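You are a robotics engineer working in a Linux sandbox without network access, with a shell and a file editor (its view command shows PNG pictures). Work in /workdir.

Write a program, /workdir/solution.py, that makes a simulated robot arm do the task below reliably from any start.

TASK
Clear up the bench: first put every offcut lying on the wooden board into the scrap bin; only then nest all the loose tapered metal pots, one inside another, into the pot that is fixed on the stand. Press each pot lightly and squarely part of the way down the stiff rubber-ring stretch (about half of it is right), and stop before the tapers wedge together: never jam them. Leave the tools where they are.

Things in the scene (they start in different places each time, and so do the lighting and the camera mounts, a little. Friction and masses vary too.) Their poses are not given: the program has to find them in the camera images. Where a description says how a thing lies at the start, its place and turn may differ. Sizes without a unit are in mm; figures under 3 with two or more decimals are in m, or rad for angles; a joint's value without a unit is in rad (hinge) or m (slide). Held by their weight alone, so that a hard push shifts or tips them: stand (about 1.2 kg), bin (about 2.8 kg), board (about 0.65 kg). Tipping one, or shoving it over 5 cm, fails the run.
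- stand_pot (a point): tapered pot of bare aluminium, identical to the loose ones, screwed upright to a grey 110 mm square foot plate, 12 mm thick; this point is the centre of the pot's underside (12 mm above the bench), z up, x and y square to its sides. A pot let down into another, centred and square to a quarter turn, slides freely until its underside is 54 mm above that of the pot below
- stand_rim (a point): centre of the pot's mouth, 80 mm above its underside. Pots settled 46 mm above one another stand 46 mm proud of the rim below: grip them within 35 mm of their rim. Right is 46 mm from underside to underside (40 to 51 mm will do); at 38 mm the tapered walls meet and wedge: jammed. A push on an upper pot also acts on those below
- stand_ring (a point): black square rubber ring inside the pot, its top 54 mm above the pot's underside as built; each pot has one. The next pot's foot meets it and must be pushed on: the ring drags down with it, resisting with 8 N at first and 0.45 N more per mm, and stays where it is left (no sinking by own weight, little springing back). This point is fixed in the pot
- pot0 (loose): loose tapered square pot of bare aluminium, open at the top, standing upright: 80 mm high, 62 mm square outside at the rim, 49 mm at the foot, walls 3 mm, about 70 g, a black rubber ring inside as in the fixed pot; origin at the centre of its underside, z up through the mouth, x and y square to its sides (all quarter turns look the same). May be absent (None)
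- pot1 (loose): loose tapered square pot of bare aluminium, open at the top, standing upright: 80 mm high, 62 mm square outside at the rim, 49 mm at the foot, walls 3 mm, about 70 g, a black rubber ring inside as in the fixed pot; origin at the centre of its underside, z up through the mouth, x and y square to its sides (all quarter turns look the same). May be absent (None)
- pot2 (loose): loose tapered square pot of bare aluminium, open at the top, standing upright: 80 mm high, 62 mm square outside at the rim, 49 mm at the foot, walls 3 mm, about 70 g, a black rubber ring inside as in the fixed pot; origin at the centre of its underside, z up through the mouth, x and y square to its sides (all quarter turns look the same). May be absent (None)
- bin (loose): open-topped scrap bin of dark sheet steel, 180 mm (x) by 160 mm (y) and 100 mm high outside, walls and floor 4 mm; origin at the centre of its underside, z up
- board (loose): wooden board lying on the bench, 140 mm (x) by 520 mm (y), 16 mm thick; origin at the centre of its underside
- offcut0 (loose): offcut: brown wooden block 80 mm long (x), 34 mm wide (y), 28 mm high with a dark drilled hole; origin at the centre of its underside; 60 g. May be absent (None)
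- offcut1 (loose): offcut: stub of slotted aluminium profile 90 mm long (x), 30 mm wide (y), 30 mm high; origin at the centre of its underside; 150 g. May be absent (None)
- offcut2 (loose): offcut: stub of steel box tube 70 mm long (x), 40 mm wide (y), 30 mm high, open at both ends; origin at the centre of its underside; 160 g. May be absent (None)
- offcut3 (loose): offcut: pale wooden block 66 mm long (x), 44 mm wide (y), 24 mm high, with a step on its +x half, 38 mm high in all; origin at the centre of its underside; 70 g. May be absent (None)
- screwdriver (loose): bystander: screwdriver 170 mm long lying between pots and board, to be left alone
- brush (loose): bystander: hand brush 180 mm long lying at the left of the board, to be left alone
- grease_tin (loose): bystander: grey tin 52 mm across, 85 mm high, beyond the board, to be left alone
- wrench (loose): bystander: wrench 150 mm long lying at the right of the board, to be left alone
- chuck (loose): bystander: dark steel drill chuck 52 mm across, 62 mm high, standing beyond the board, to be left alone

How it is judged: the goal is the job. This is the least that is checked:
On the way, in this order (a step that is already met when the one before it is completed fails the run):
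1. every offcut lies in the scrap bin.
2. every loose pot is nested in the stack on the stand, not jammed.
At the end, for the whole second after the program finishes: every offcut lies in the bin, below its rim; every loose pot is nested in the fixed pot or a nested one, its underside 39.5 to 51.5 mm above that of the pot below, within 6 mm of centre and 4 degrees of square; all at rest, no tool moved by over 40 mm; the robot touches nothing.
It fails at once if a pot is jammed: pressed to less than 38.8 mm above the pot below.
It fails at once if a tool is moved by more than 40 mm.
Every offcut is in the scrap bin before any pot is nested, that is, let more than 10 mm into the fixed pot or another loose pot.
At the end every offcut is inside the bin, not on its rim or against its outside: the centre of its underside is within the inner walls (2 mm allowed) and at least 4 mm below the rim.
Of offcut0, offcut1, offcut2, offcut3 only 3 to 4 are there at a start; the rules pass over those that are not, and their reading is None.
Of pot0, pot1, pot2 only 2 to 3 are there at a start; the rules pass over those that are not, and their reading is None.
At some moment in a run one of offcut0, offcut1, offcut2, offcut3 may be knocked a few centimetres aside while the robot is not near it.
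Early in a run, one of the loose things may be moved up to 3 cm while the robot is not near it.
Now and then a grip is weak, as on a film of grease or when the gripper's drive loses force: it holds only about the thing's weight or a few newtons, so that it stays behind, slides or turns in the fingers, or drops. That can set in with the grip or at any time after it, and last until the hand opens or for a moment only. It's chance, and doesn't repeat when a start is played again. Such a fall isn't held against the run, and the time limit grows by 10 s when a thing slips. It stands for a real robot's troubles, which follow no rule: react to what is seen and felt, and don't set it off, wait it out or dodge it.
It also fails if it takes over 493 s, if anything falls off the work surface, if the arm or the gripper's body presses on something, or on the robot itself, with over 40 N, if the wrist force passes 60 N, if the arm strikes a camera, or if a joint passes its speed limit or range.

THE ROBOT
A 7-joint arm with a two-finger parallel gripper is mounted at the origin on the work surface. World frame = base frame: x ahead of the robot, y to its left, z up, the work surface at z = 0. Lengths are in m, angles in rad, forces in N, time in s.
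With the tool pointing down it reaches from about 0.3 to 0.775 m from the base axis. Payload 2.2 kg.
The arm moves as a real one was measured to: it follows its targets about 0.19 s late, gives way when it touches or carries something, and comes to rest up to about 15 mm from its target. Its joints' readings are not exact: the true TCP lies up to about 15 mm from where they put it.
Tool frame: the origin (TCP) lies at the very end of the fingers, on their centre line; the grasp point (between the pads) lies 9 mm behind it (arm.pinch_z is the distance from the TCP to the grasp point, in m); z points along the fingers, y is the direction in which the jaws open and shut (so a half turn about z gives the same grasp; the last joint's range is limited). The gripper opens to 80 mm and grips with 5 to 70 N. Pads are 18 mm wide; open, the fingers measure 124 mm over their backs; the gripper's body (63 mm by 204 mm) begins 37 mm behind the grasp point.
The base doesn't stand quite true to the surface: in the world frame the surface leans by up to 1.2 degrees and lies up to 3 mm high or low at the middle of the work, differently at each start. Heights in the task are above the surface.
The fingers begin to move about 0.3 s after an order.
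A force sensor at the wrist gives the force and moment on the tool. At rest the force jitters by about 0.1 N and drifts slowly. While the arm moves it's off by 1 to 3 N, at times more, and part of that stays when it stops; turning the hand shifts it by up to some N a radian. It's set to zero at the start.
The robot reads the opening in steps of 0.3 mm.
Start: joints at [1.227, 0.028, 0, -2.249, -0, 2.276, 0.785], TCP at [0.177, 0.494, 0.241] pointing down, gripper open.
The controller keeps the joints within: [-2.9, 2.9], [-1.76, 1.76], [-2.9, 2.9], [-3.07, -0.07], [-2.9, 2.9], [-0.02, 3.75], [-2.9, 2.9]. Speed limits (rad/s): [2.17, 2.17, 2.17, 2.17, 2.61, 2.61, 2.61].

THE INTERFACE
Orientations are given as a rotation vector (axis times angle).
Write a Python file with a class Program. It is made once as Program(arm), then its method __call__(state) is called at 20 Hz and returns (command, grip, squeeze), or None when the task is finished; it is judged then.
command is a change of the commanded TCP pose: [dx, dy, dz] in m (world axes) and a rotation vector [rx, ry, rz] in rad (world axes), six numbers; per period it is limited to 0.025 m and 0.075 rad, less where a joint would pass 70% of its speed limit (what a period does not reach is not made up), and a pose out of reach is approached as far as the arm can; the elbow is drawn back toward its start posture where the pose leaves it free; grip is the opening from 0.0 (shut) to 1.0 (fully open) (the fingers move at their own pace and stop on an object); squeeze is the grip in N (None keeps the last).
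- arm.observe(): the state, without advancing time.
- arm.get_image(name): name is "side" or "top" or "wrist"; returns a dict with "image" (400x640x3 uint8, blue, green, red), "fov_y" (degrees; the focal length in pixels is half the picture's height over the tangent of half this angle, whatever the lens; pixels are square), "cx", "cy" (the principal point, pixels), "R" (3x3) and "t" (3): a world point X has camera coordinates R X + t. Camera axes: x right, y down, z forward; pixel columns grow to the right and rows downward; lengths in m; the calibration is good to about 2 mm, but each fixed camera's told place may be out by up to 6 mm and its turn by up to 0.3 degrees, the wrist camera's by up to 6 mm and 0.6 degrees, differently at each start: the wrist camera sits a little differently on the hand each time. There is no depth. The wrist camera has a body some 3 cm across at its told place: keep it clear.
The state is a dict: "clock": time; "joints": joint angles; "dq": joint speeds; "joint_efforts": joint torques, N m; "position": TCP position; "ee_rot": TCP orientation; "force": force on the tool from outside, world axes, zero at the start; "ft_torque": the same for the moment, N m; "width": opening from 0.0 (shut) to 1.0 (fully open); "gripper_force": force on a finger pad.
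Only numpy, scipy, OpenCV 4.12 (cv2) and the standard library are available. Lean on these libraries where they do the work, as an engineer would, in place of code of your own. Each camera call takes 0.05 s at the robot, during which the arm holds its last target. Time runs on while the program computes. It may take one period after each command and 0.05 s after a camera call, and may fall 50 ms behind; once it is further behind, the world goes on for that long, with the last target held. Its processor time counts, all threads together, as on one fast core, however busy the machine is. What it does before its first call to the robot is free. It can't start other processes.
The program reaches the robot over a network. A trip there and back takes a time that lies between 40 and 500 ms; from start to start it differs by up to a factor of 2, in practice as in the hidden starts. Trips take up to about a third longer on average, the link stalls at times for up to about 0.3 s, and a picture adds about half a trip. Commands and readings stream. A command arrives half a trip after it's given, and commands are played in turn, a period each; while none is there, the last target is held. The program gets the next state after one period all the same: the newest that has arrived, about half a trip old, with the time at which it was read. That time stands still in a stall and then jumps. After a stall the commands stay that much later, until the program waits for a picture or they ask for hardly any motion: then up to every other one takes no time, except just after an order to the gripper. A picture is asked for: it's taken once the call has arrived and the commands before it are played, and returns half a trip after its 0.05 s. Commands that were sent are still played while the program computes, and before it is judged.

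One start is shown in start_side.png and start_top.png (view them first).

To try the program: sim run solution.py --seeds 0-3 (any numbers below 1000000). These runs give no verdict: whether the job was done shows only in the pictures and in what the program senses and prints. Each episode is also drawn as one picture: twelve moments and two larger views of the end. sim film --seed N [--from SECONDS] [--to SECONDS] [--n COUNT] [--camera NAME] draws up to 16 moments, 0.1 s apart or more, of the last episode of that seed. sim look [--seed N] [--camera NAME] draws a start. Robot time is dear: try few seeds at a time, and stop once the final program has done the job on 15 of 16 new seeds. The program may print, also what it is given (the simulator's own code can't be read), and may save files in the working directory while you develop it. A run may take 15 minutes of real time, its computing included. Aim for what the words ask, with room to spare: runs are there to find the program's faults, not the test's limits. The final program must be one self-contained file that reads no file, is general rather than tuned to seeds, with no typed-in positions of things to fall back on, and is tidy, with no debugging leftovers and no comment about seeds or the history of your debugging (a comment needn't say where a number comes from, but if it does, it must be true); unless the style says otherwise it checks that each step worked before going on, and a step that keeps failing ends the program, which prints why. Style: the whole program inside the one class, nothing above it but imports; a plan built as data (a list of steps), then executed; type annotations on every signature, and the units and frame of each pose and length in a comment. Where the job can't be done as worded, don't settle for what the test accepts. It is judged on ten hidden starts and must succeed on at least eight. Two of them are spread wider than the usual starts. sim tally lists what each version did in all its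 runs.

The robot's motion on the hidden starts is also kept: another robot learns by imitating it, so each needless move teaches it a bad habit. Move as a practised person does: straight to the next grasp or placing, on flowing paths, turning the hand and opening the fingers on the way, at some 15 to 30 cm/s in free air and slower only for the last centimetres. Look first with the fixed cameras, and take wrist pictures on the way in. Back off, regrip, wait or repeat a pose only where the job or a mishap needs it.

View /workdir/start_side.png

View /workdir/start_top.png

```bash
cd /workdir; ls -la; sim --help; nproc; python3 -c "import sys,numpy,scipy,cv2;print(sys.version,numpy.__version__,scipy.__version__,cv2.__version__)"
```

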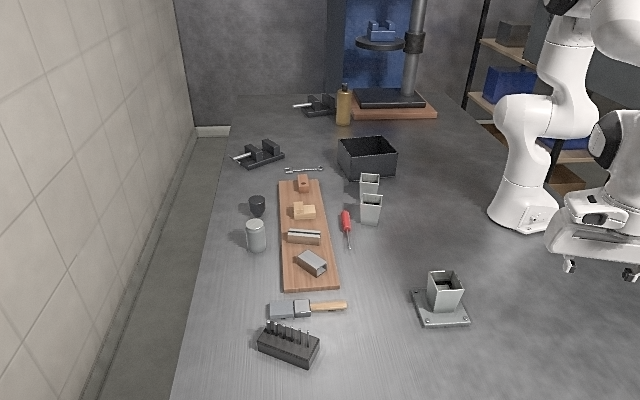

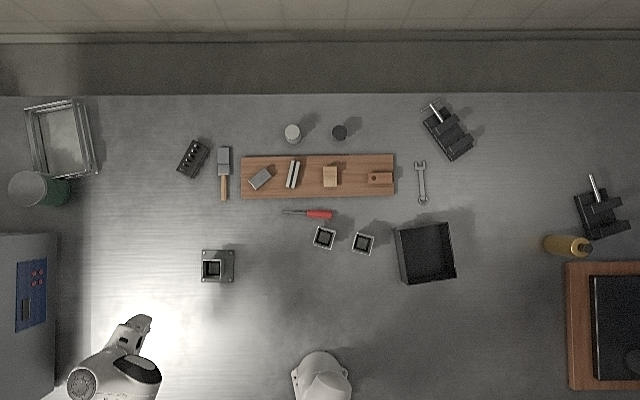

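```text
total 724
drwxr-xr-x  3 agent agent   4096 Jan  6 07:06 .
drwxr-xr-x 23 root  root    4096 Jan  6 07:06 ..
drwxr-xr-x  2 agent agent   4096 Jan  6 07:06 pics
-rw-r--r--  1 agent agent 346015 Jan  1  1970 start_side.png
-rw-r--r--  1 agent agent 378123 Jan  1  1970 start_top.png
usage: sim [-h] {run,look,film,tally} ...

positional arguments:
  {run,look,film,tally}

options:
  -h, --help            show this help message and exit
4
3.13.15 (main, Aug  5 2026, 12:25:43) [GCC 15.3.0] 2.3.5 1.16.1 4.12.0
```

```bash
cd /workdir; for c in run look film tally; do sim $c --help; done; ls pics; sim tally
```

```text
usage: sim run [-h] [--seeds SEEDS] [--film] program

positional arguments:
  program

options:
  -h, --help     show this help message and exit
  --seeds SEEDS
  --film
usage: sim look [-h] [--seed SEED] [--camera CAMERA]

options:
  -h, --help       show this help message and exit
  --seed SEED
  --camera CAMERA
usage: sim film [-h] [--seed SEED] [--from START] [--to STOP] [--n N]
                [--camera CAMERA]

options:
  -h, --help       show this help message and exit
  --seed SEED
  --from START
  --to STOP
  --n N
  --camera CAMERA
usage: sim tally [-h] [program]

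positional arguments:
  program

options:
  -h, --help  show this help message and exit
no runs yet
```

```bash
cd /workdir; mkdir -p data; cat > probe0.py <<'E'
import numpy as np, pickle, time, os
class Program:
    def __init__(s, arm):
        s.arm=arm
        print([a for a in dir(arm) if not a.startswith('_')], arm.pinch_z)
        st=arm.observe(); print(st)
        d={}
        for n in ('top','side','wrist'):
            d[n]=arm.get_image(n); print(n,{k:v for k,v in d[n].items() if k!='image'}, arm.observe()['clock'])
        d['state']=arm.observe()
        pickle.dump(d,open('data/start_%d.pkl'%time.time_ns(),'wb'))
    def __call__(s,st): return None
E
time sim run probe0.py --seeds 0-1; ls data pics
```

```text
seed 0: ran (3.74 s)
  peaks (forces smoothed over 0.04 s; joint_speed as a share of its limit): {'wrist_N': 0.03, 'joint_speed': 0.0}
  printed:
    ['PlanningError', 'get_image', 'observe', 'pinch_z'] 0.0088
    {'clock': 0.0, 'joints': array([ 1.22689670e+00,  2.66284794e-02, -1.25637008e-03, -2.24812924e+00,
           -1.14594850e-07,  2.27645938e+00,  7.85406306e-01]), 'dq': array([-0.00289723, -0.00214534, -0.00234736, -0.00022392,  0.00133908,
            0.0037484 ,  0.00044259]), 'joint_efforts': array([  0.04307339, -29.10843418,   0.14893596,  20.55399042,
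             0.46231559,   2.18449733,  -0.05421055]), 'position': array([0.1777588 , 0.49438589, 0.24198879]), 'ee_rot': array([-2.56914351e+00, -1.80641208e+00, -2.21619945e-03]), 'force': array([0., 0., 0.]), 'ft_torque': array([-0.00190081, -0.00122952, -0.00285913]), 'gripper_force': 0.0, 'width': 0.9994285714285716}
    top {'fov_y': 52.057223020233415, 'cx': 319.5023834009113, 'cy': 195.09349421593004, 'R': array([[ 0.01111336, -0.99986893, -0.0117737 ],
           [-0.99790132, -0.01033879, -0.06392229],
           [ 0.06379219,  0.01245938, -0.99788542]]), 't': array([-0.00714703,  0.59076056,  1.38242288])} 0.5667
    side {'fov_y': 54.18412690864767, 'cx': 323.41965741389606, 'cy': 198.4849852663841, 'R': array([[-0.98953441,  0.14429359, -0.0010064 ],
           [ 0.08267096,  0.56119569, -0.82354411],
           [-0.11826736, -0.81500844, -0.56725134]]), 't': array([0.58432145, 0.02139523, 1.2702006 ])} 1.375
    wrist {'fov_y': 54.02913096182923, 'cx': 324.30992776718466, 'cy': 205.87165896284225, 'R': array([[ 9.40871607e-01, -3.38762750e-01, -6.47416506e-04],
           [-3.20389964e-01, -8.90461055e-01,  3.23155352e-01],
           [-1.10049495e-01, -3.03840269e-01, -9.46345708e-01]]), 't': array([-0.01341   ,  0.45544701,  0.50952741])} 2.1917
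seed 1: ran (3.42 s)
  peaks (forces smoothed over 0.04 s; joint_speed as a share of its limit): {'wrist_N': 0.04, 'joint_speed': 0.0}
  printed:
    ['PlanningError', 'get_image', 'observe', 'pinch_z'] 0.0088
    {'clock': 0.0, 'joints': array([ 1.22690085e+00,  2.66441391e-02, -1.27729775e-03, -2.24813022e+00,
            1.02694963e-06,  2.27647551e+00,  7.85398330e-01]), 'dq': array([-0.00241154,  0.00041414,  0.0034333 ,  0.00277428,  0.00217769,
            0.00244183,  0.00096499]), 'joint_efforts': array([ -0.30096934, -28.72252319,  -0.18014374,  20.74009091,
             0.48050347,   2.21840841,  -0.05497596]), 'position': array([0.1777676 , 0.49438454, 0.24198157]), 'ee_rot': array([-2.56915217e+00, -1.80639988e+00, -2.21530811e-03]), 'force': array([0., 0., 0.]), 'ft_torque': array([ 0.00282141, -0.00645526,  0.00190986]), 'gripper_force': 0.0, 'width': 0.9994285714285716}
    top {'fov_y': 52.057223020233415, 'cx': 319.5023834009113, 'cy': 195.09349421593004, 'R': array([[ 0.01468369, -0.99965146,  0.0219398 ],
           [-0.99863287, -0.01576257, -0.049839  ],
           [ 0.05016746, -0.02117799, -0.99851626]]), 't': array([-0.01863615,  0.59266262,  1.36969948])} 0.4833
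    side {'fov_y': 54.18412690864767, 'cx': 323.41965741389606, 'cy': 198.4849852663841, 'R': array([[-0.98375031,  0.17897055,  0.01431333],
           [ 0.08568666,  0.5380583 , -0.83854103],
           [-0.15777556, -0.82368854, -0.54465041]]), 't': array([0.56308085, 0.02845603, 1.28856729])} 1.1917
    wrist {'fov_y': 54.02913096182923, 'cx': 324.30992776718466, 'cy': 205.87165896284225, 'R': array([[ 9.40866347e-01, -3.38777359e-01, -6.47018218e-04],
           [-3.20403516e-01, -8.90454946e-01,  3.23158749e-01],
           [-1.10055008e-01, -3.03841884e-01, -9.46344549e-01]]), 't': array([-0.01341439,  0.45544802,  0.5095243 ])} 1.9
2 run
data:
start_1799219232475330840.pkl
start_1799219232618639647.pkl

pics:

real	0m7.107s
user	0m0.038s
sys	0m0.011s
```

```bash
cd /workdir; sed -i '/print/d' probe0.py; cat > probe0.py <<'E'
import numpy as np, pickle, time, os
class Program:
    def __init__(s, arm):
        d={}
        for n in ('top','side'):
            d[n]=arm.get_image(n)
        d['state']=arm.observe()
        f='data/start_%d.pkl'%time.time_ns()
        pickle.dump(d,open(f,'wb')); print(f)
    def __call__(s,st): return None
E
sim run probe0.py --seeds 2-15 > log0.txt; grep -E "seed|data" log0.txt | paste - - | head -20; ls pics
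```

```text
seed 2: ran (2.26 s)	    data/start_1799219247898989742.pkl
seed 3: ran (2.41 s)	    data/start_1799219248070768096.pkl
seed 4: ran (2.83 s)	    data/start_1799219248468766078.pkl
seed 5: ran (2.23 s)	    data/start_1799219248250034641.pkl
seed 6: ran (2.85 s)	    data/start_1799219254164436513.pkl
seed 7: ran (2.26 s)	    data/start_1799219253776746733.pkl
seed 8: ran (2.58 s)	    data/start_1799219255034194823.pkl
seed 9: ran (2.36 s)	    data/start_1799219255088482047.pkl
seed 10: ran (2.57 s)	    data/start_1799219259598640166.pkl
seed 11: ran (2.67 s)	    data/start_1799219260825805865.pkl
seed 12: ran (2.24 s)	    data/start_1799219260865244310.pkl
seed 13: ran (2.39 s)	    data/start_1799219261957436472.pkl
seed 14: ran (2.57 s)	    data/start_1799219264996786674.pkl
seed 15: ran (2.82 s)	    data/start_1799219266418309061.pkl
```

```bash
cd /workdir; mv data/start_1799219232475330840.pkl data/s0.pkl; mv data/start_1799219232618639647.pkl data/s1.pkl
grep -E "seed|data" log0.txt | paste - - | awk '{gsub(":","",$2); print "mv "$6" data/s"$2".pkl"}' | sh; ls data
cat > v.py <<'E'
import pickle,cv2,numpy as np
D=[pickle.load(open(f'data/s{i}.pkl','rb')) for i in range(16)]
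print([round(d['top']['t'][0],3) for d in D[:2]])
for k in range(2):
    ims=[cv2.resize(d['top']['image'][90:340,150:510],None,fx=2,fy=2,interpolation=cv2.INTER_CUBIC) for d in D[k*8:k*8+8]]
    cv2.imwrite(f'pics/m{k}.png',np.vstack([np.hstack(ims[i:i+2]) for i in range(0,8,2)]))
E
python3 v.py
```

View /workdir/pics/m0.png

View /workdir/pics/m1.png

```text
s0.pkl
s1.pkl
s10.pkl
s11.pkl
s12.pkl
s13.pkl
s14.pkl
s15.pkl
s2.pkl
s3.pkl
s4.pkl
s5.pkl
s6.pkl
s7.pkl
s8.pkl
s9.pkl
[np.float64(-0.019), np.float64(-0.007)]
```

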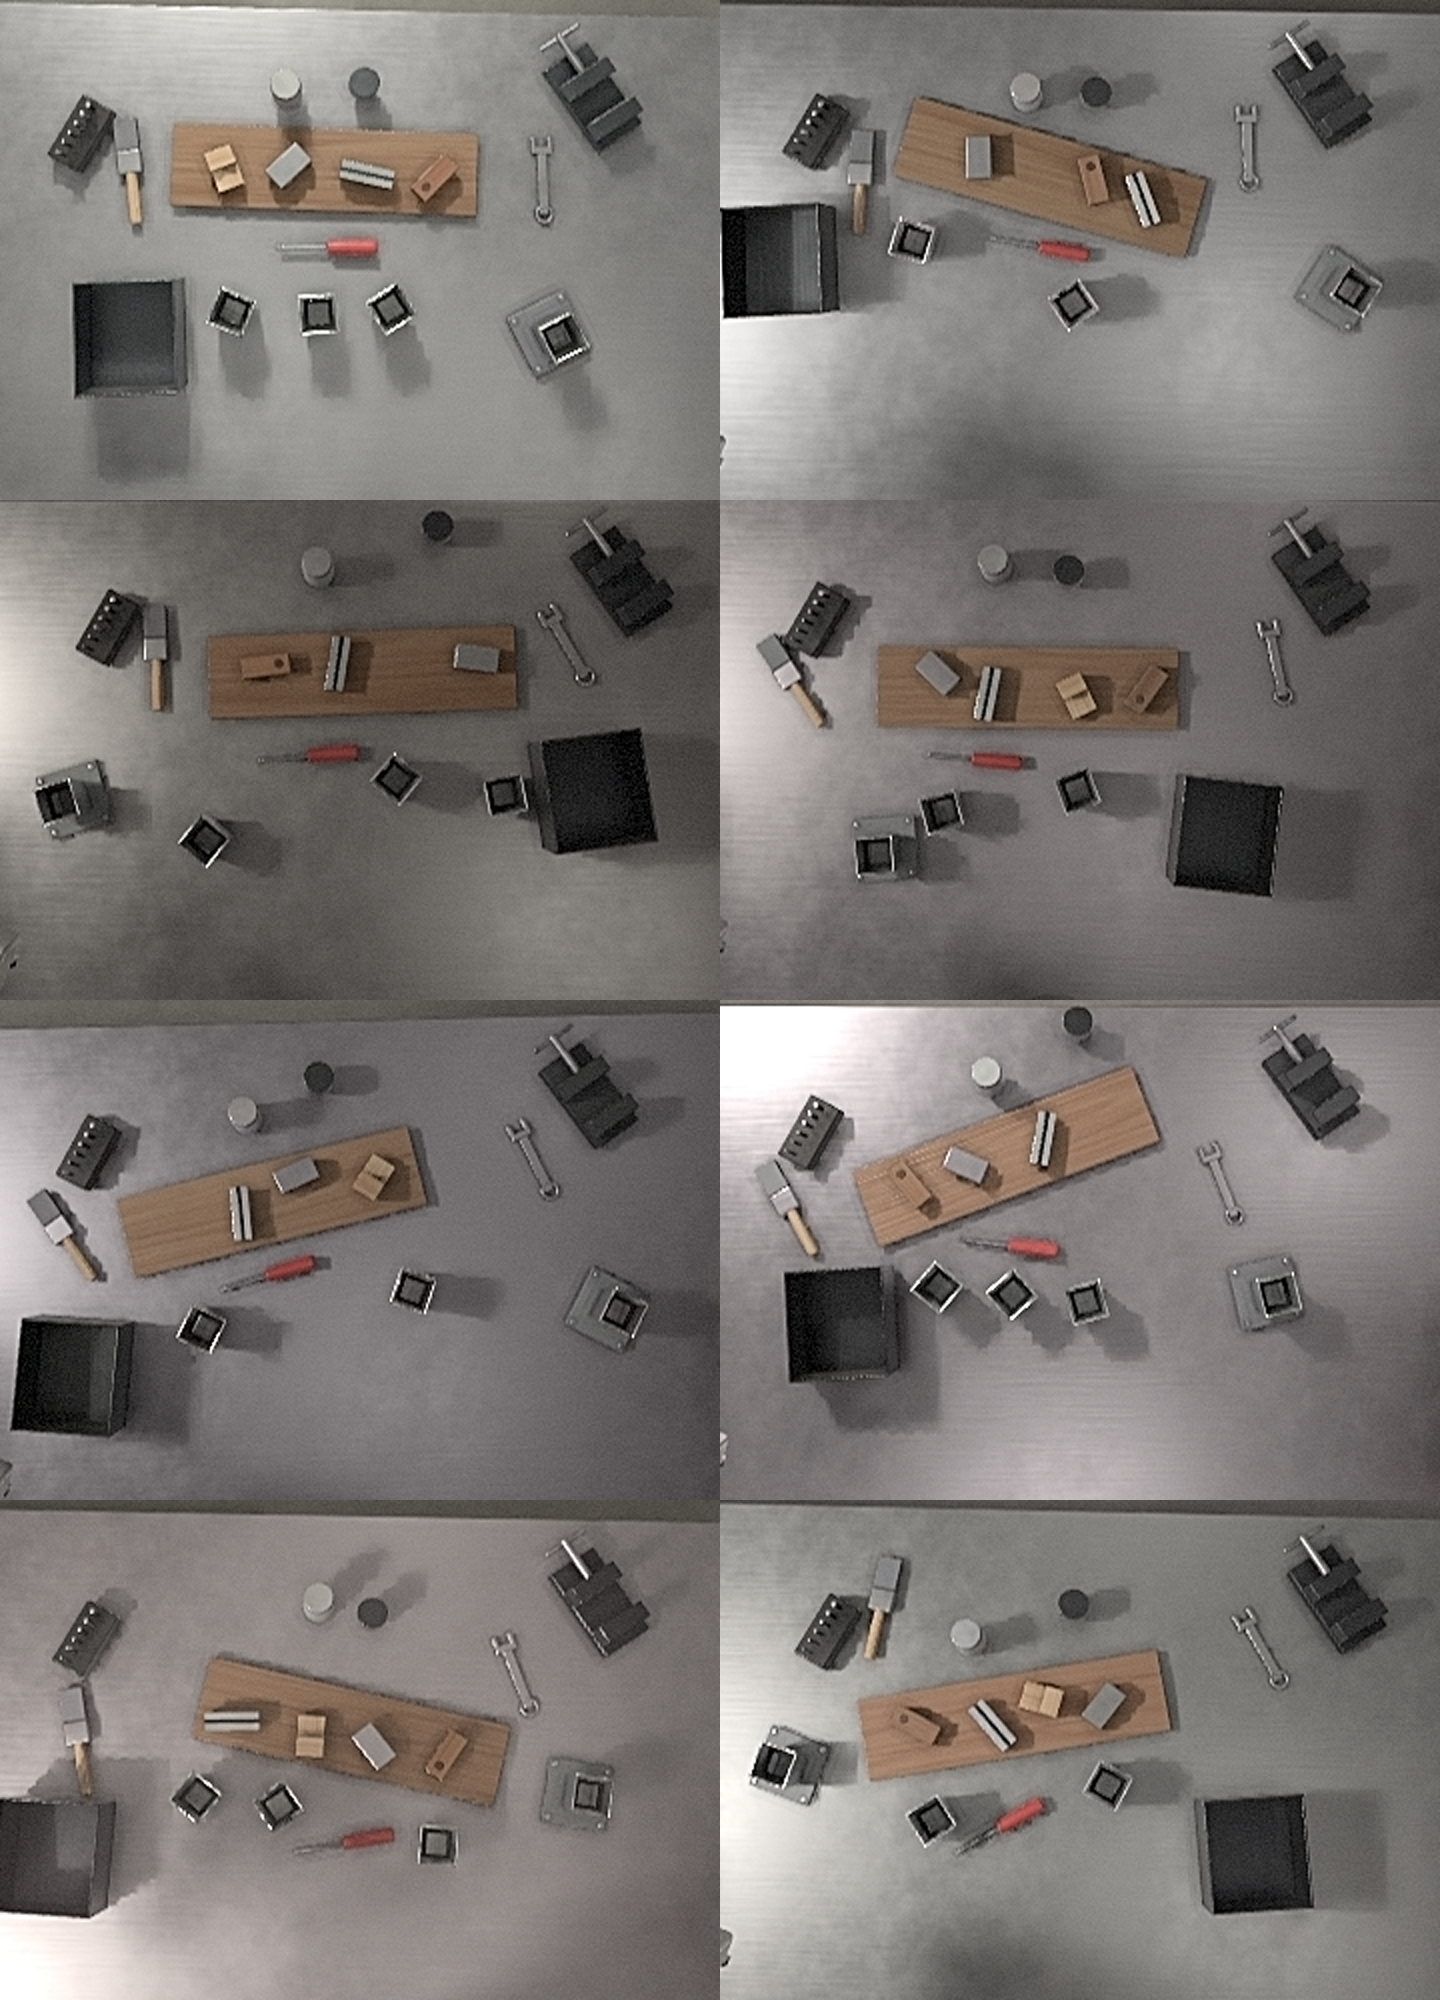

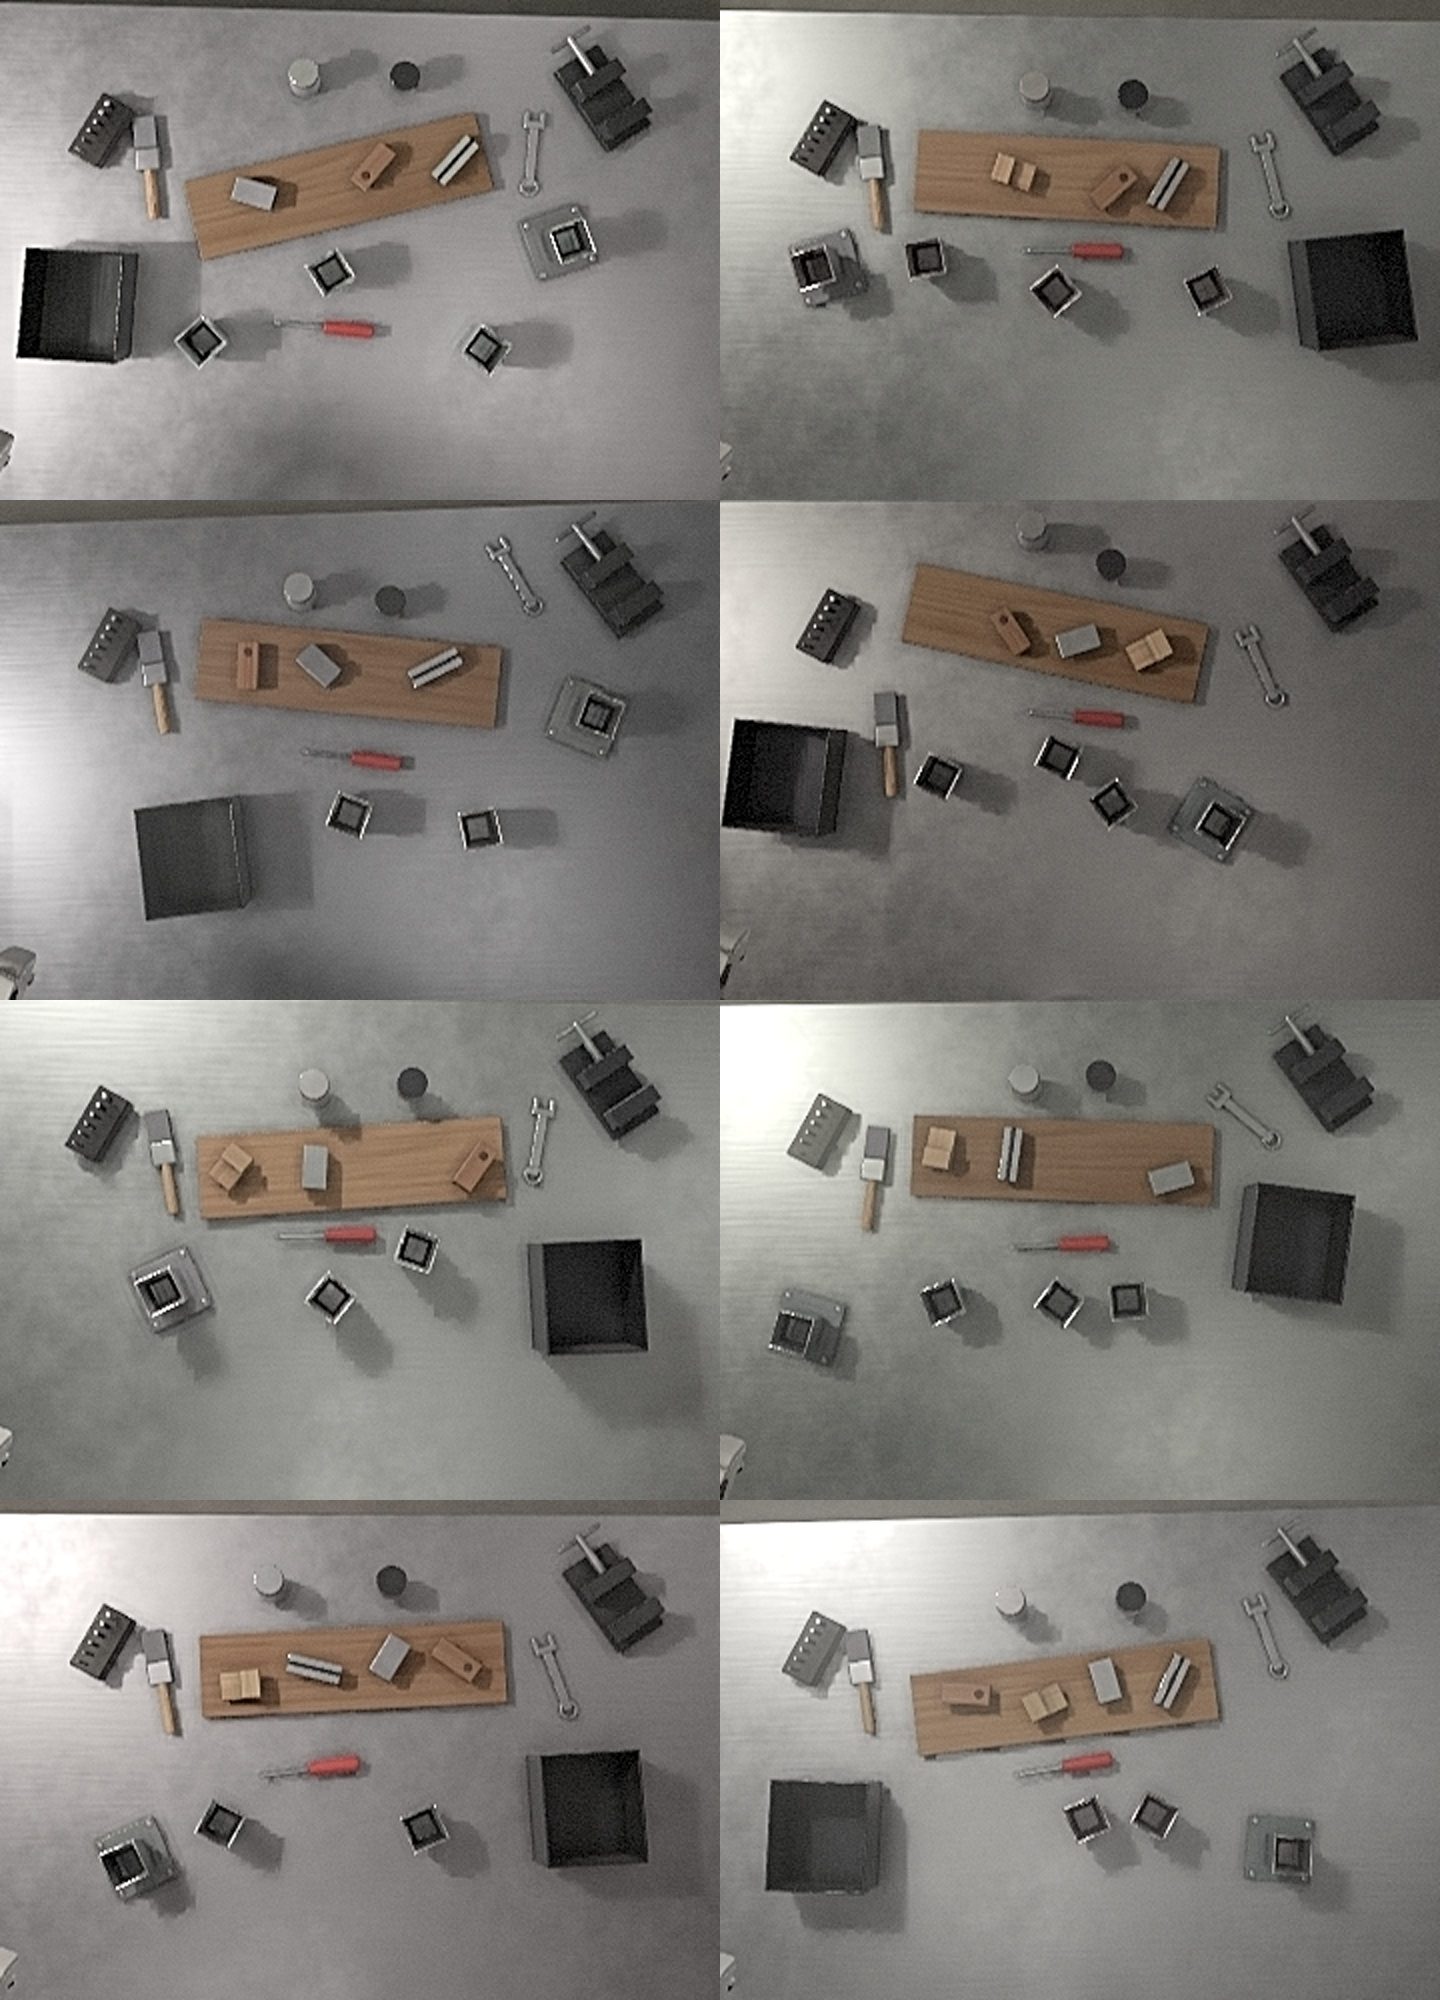

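```bash
cd /workdir; mv data/s0.pkl t; mv data/s1.pkl data/s0.pkl; mv t data/s1.pkl
cat > u.py <<'E'
import pickle,cv2,numpy as np
from scipy.spatial.transform import Rotation as Rot
def load(f): return pickle.load(open(f,'rb'))
def K(c):
    f=200/np.tan(np.radians(c['fov_y'])/2); return np.array([[f,0,c['cx']],[0,f,c['cy']],[0,0,1]])
def back(c,uv,z):
    d=c['R'].T@np.linalg.solve(K(c),[uv[0],uv[1],1]); o=-c['R'].T@c['t']; return o+d*(z-o[2])/d[2]
def proj(c,X):
    p=(np.asarray(X)@c['R'].T+c['t'])@K(c).T; return p[...,:2]/p[...,2:]
E
python3 -c "
from u import *
d=load('data/s0.pkl');c=d['top']
im=np.vstack([cv2.resize(d['top']['image'][90:340,150:510],None,fx=4,fy=4,interpolation=cv2.INTER_CUBIC),cv2.resize(d['side']['image'][110:380,150:510],None,fx=4,fy=4,interpolation=cv2.INTER_CUBIC)])
cv2.imwrite('pics/a.png',im)
for uv,z in [((979,157),.046),((1094,178),.044),((1143,198),.046),((912,241),.08),((1074,305),.08),((1355,290),.092)]:
  print(back(c,((uv[0]-720)/2+150,uv[1]/2+90),z))
w=d['wrist'];s=d['state'];R=Rot.from_rotvec(s['ee_rot']).as_matrix();print(R.T@(-w['R'].T@w['t']-s['position']),R.T@w['R'].T)
for n in ('top','side'): print(-d[n]['R'].T@d[n]['t'])
cv2.imwrite('pics/b.png',cv2.resize(w['image'],None,fx=2,fy=2))
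"
```

View /workdir/pics/a.png

View /workdir/pics/b.png

```text
[0.67755086 0.13479069 0.046     ]
[ 0.64409847 -0.05942657  0.044     ]
[ 0.61100787 -0.14179005  0.046     ]
[0.53390845 0.23830389 0.08      ]
[ 0.43290251 -0.02762781  0.08      ]
[ 0.46273722 -0.47806062  0.092     ]
[ 0.07044824  0.01388489 -0.09289166] [[-4.31598415e-04 -9.45793088e-01 -3.24769532e-01]
 [ 9.99999674e-01 -1.86532603e-04 -7.85717266e-04]
 [ 6.82545853e-04 -3.24769765e-01  9.45792860e-01]]
[ 0.50141239 -0.01826248  1.41717827]
[0.72666069 0.93890345 0.73873096]
```

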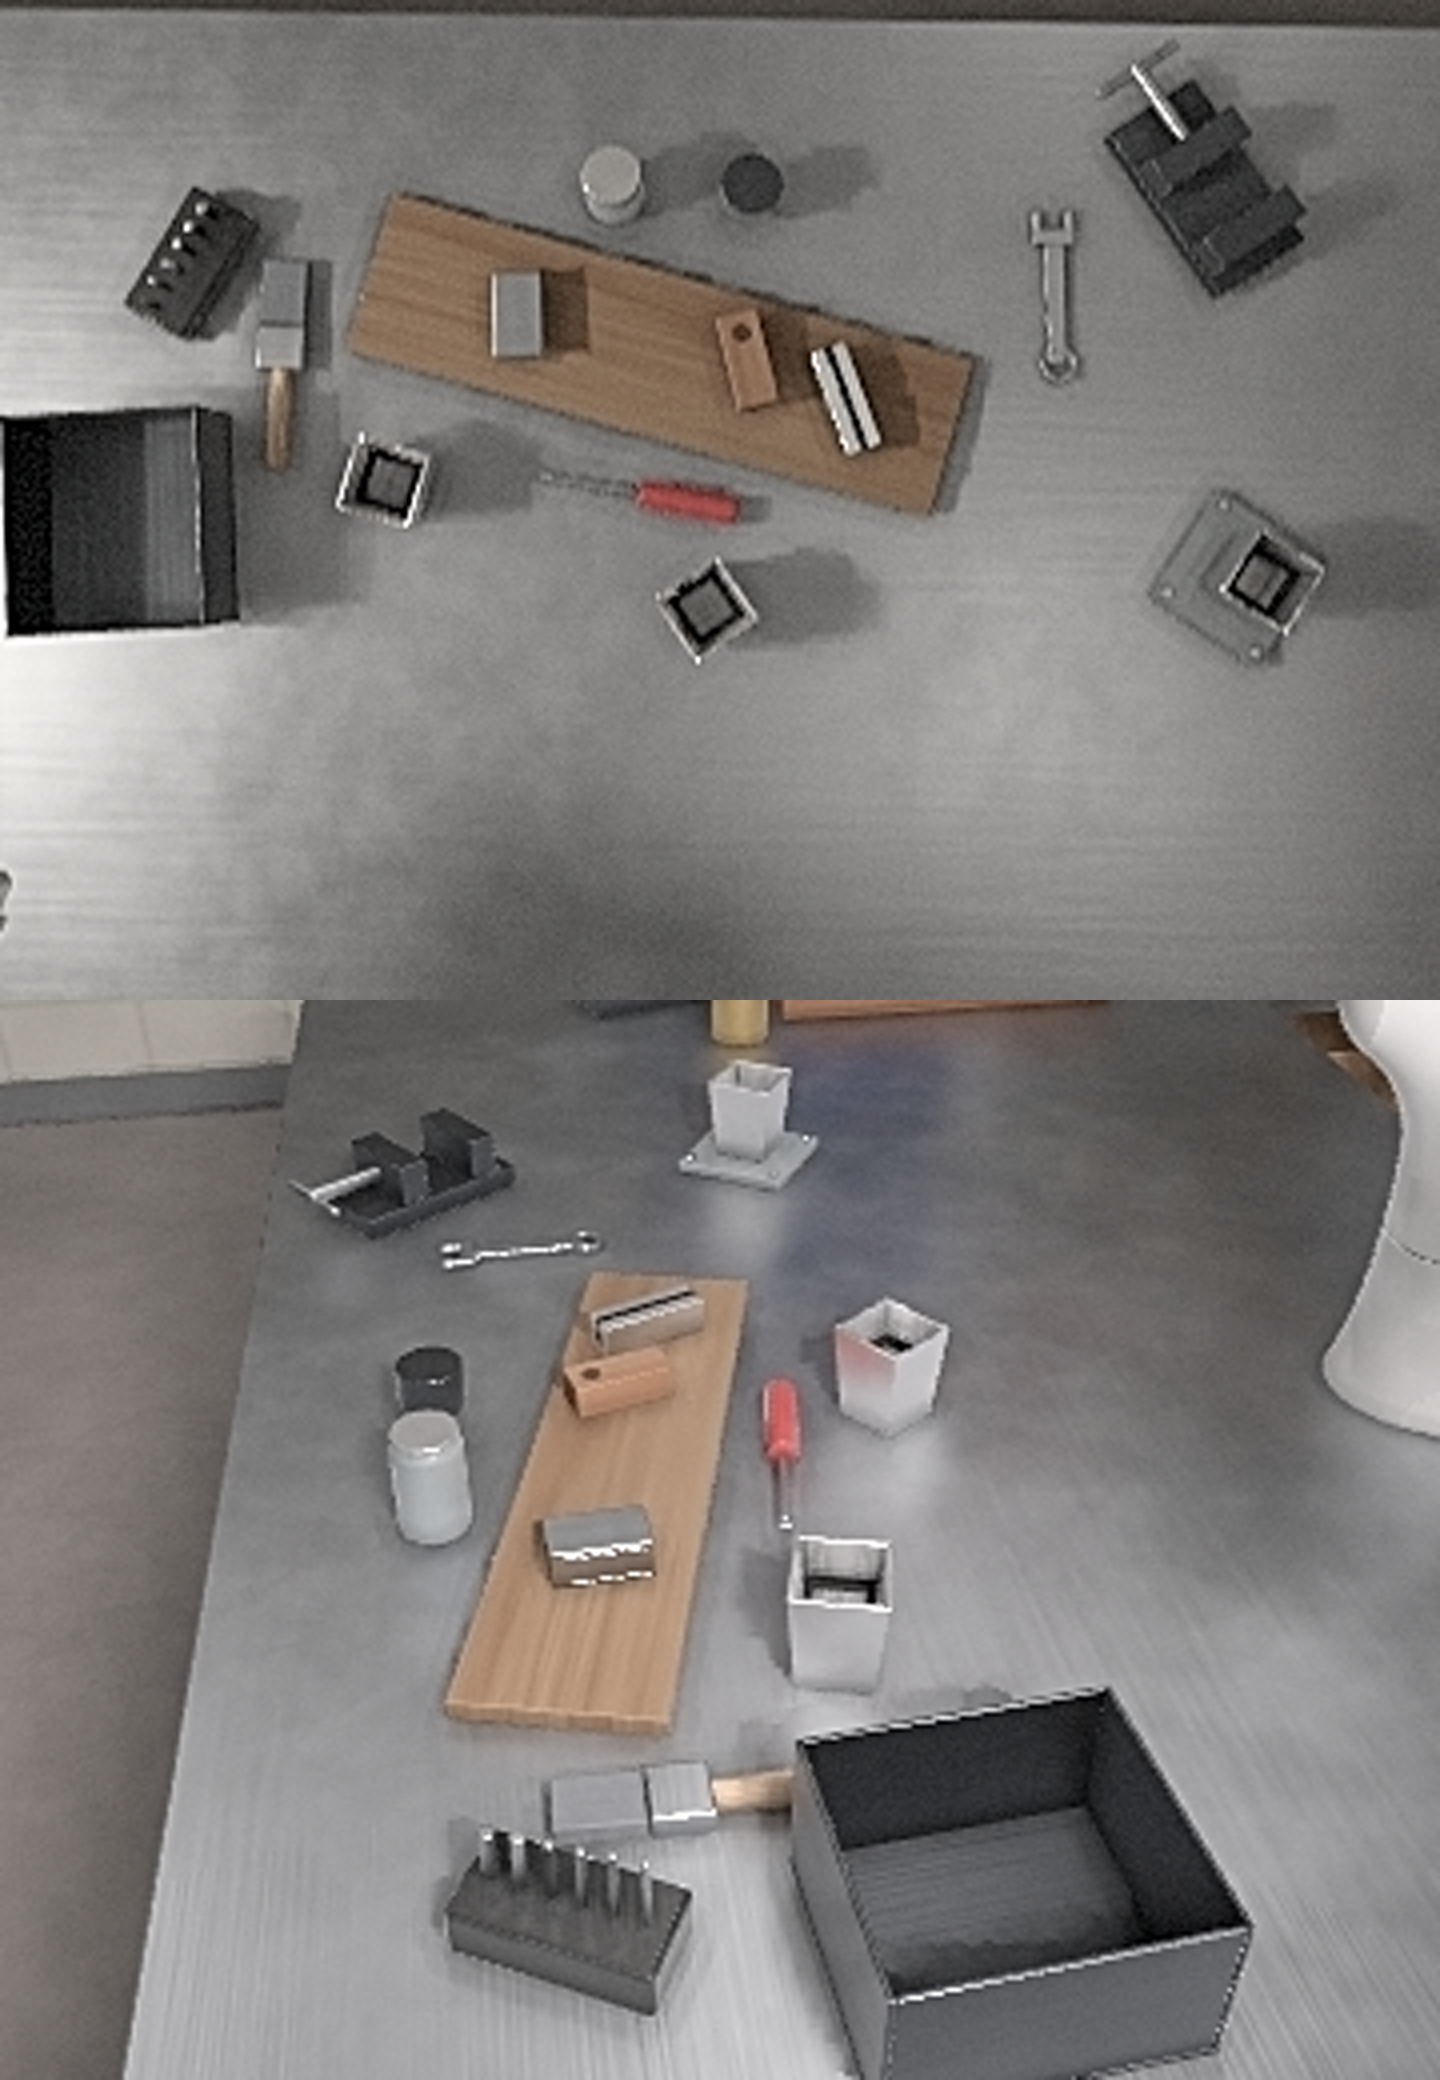

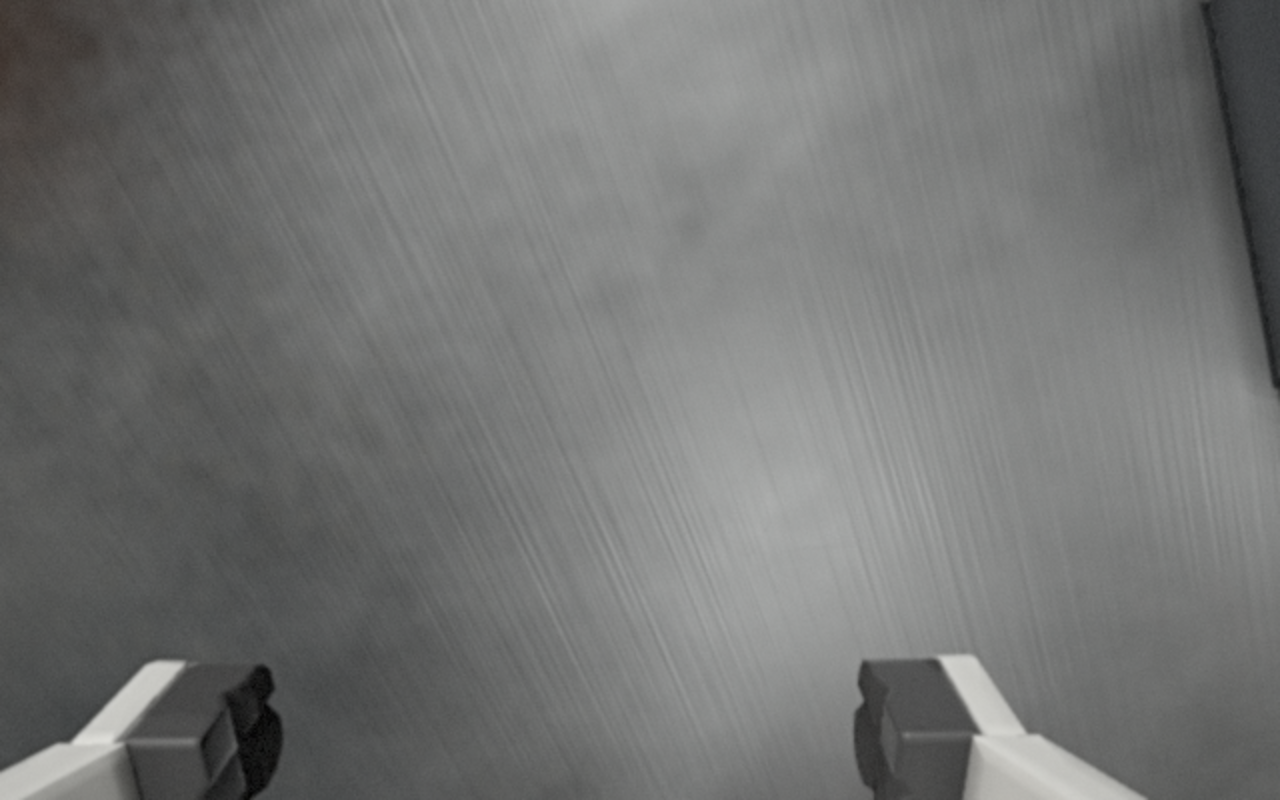

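```bash
cd /workdir; cat > probe1.py <<'E'
import numpy as np, pickle
from scipy.spatial.transform import Rotation as Rot
class Program:
    def __init__(s, arm):
        s.arm=arm; s.st=arm.observe(); s.p=s.st['position'].copy(); s.R=Rot.from_rotvec(s.st['ee_rot']); s.g=1.;s.log=[];s.pics=[]; s.gen=s.run()
    def __call__(s,st):
        s.st=st
        c=next(s.gen,None)
        if c is None:
            pickle.dump((s.log,s.pics),open('data/p1.pkl','wb')); return None
        s.log.append(dict(st,cp=s.p.copy(),cr=s.R.as_rotvec(),g=s.g))
        return c,s.g,40
    def move(s,p,yaw,v=.25):
        p0,R0=s.p.copy(),s.R; R1=Rot.from_euler('z',yaw)*Rot.from_euler('x',np.pi); rv=(R1*R0.inv()).as_rotvec()
        n=int(max(np.linalg.norm(p-p0)/v*1.5,np.linalg.norm(rv)*1.5,.5)*20)
        for i in range(1,n+1):
            u=i/n;u=u*u*(3-2*u); q=p0+(p-p0)*u; R=Rot.from_rotvec(rv*u)*R0
            c=np.r_[q-s.p,(R*s.R.inv()).as_rotvec()]; s.p,s.R=q,R; yield c
    def wait(s,n):
        for i in range(n): yield np.zeros(6)
    def pic(s,n='wrist'):
        c=s.arm.get_image(n); c['st']=s.arm.observe(); c['name']=n;c['i']=len(s.log); s.pics.append(c)
    def run(s):
        s.pic()
        for p,y in [((.677,.135,.15),0),((.644,-.059,.15),.25),((.644,-.059,.10),.25),((.611,-.14,.12),.35),((.534,.238,.17),-.25),((.534,.238,.11),-.25),((.433,-.028,.17),.6),((.433,-.028,.11),.6),((.463,-.478,.22),-.55),((.463,-.478,.13),-.55)]:
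            yield from s.move(np.array(p),y); s.pic(); yield from s.wait(20); s.pic()
        s.pic('top');s.pic('side')
        for g in (.6,.3,0.):
            s.g=g; yield from s.wait(20); s.pic()
E
sim run probe1.py --seeds 0
cat > v1.py <<'E'
from u import *
log,pics=load('data/p1.pkl')
W=[p for p in pics if p['name']=='wrist']
for p in W:
    l=log[min(p['i'],len(log)-1)];s=p['st']
    R=Rot.from_rotvec(s['ee_rot'])
    print(round(s['clock'],2),((s['position']-l['cp'])*1e3).round(1),np.degrees((R*Rot.from_rotvec(l['cr']).inv()).as_rotvec()).round(2),s['force'].round(1),(R.inv().apply(-p['R'].T@p['t']-s['position'])*1e3).round(1),round(s['width'],3))
ims=[W[i]['image'] for i in (2,3,4,8,10,12,14,16,18,20,21,23)]
cv2.imwrite('pics/a.png',np.vstack([np.hstack(ims[i:i+3]) for i in range(0,12,3)]))
E
python3 v1.py; python3 -c "import matplotlib"
```

View /workdir/pics/a.png

```text
seed 0: ran (50.0 s)
  peaks (forces smoothed over 0.04 s; joint_speed as a share of its limit): {'wrist_N': 1.94, 'joint_speed': 0.45}
seed 0 drawn, picture: /workdir/pics/film_17_0.png
1 run
0.57 [-0.3  0.2  0.1] [ 0.   -0.    0.04] [-0.1 -0.3 -0. ] [ 70.4  13.9 -92.9] 0.999
5.08 [-1.9 -4.   0.7] [-0.38 -0.99  0.99] [ 1.1 -1.2 -0.3] [ 64.6  11.3 -95.2] 0.999
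6.91 [-0.9  0.3 -0.8] [ 0.47 -0.7   0.57] [ 0.8 -0.7 -0.2] [ 70.2  13.6 -93.1] 0.999
8.88 [ 4.2 -3.5 -2.5] [ 0.21  0.8  -1.12] [ 0.8 -0.9 -0.5] [ 76.6   5.4 -92.4] 0.999
10.7 [ 4.3 -0.1 -1.3] [ 0.28  0.79 -0.17] [ 1.  -0.9  0.1] [ 70.5  13.9 -92.9] 0.999
12.03 [-2.8  0.5 -1. ] [ 0.23  0.85 -0.11] [ 0.8 -0.9 -0.7] [  71.6   14.2 -117. ] 0.999
13.84 [-1.6  2.6 -1.6] [0.29 0.78 0.07] [ 1.  -0.8 -0.1] [ 70.5  13.8 -92.9] 0.999
15.17 [ 4.8 -9.1 -1.9] [ 0.13  0.26 -1.3 ] [ 0.1 -1.1  0.2] [ 95.2 -12.6 -82.2] 0.999
16.98 [ 4.8 -1.4 -2.8] [ 0.33  0.4  -0.4 ] [ 0.8 -0.6 -0.2] [ 70.3  14.1 -92.9] 0.999
20.08 [ 1.1  0.7 -4. ] [ 1.1  -0.44  0.68] [ 0.8 -1.1 -0. ] [ 73.5  18.8 -91.1] 0.999
21.9 [ 1.5 -0.4 -2.4] [ 0.99 -0.47  0.52] [ 1. -1. -0.] [ 70.5  14.  -92.9] 0.999
23.21 [-3.5 -3.  -2.3] [0.3  1.28 0.4 ] [ 0.8 -1.  -0.9] [  70.6   13.1 -123.3] 0.999
25.02 [-2.4 -2.2 -1.9] [0.17 1.11 0.33] [ 1.  -1.1 -0.1] [ 70.5  13.9 -92.9] 0.999
27.74 [ 6.3  1.1 -3.4] [ 0.25  0.13 -0.84] [ 0.6 -0.2 -0. ] [ 71.1  15.2 -92.8] 0.999
29.56 [ 6.3  0.8 -1.6] [ 0.2   0.13 -0.73] [ 0.5 -0.1 -0.1] [ 70.5  13.8 -92.9] 0.999
31.05 [-2.4 -0.   1.4] [-0.31  0.7  -0.41] [ 0.6 -0.2 -0.4] [  70.4   13.9 -104.8] 0.999
32.87 [-2.4  0.5  1.1] [-0.24  0.69 -0.36] [ 1.  -0.3  0.3] [ 70.5  13.9 -92.9] 0.999
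36.43 [-3.3 -0.1  0.5] [-1.38  0.    1.25] [ 0.8 -1.7 -0.1] [ 63.9   7.6 -93.6] 0.999
38.26 [0.7 1.6 1.4] [-0.35 -0.97  0.76] [ 0.8 -1.6  0. ] [ 70.3  13.6 -93.1] 0.999
39.58 [-2.2  3.3 -5.4] [0.74 0.67 0.73] [ 1.1 -1.2 -1.2] [  70.2   13.6 -137.2] 0.999
41.39 [-0.4  2.1 -3.5] [0.74 0.33 0.69] [ 1.1 -1.2  0.1] [ 70.5  13.8 -92.8] 0.999
44.83 [-0.4  2.2 -3.5] [0.77 0.34 0.69] [ 0.8 -1.4  0.1] [ 70.5  13.8 -92.9] 0.6
46.63 [-0.4  2.2 -3.5] [0.78 0.35 0.7 ] [ 0.9 -1.5  0.1] [ 70.5  13.8 -92.9] 0.299
48.45 [-0.4  2.2 -3.4] [0.78 0.35 0.7 ] [ 0.9 -1.5  0. ] [ 70.5  13.9 -92.9] 0.006
Traceback (most recent call last):
  File "<string>", line 1, in <module>
    import matplotlib
ModuleNotFoundError: No module named 'matplotlib'
```

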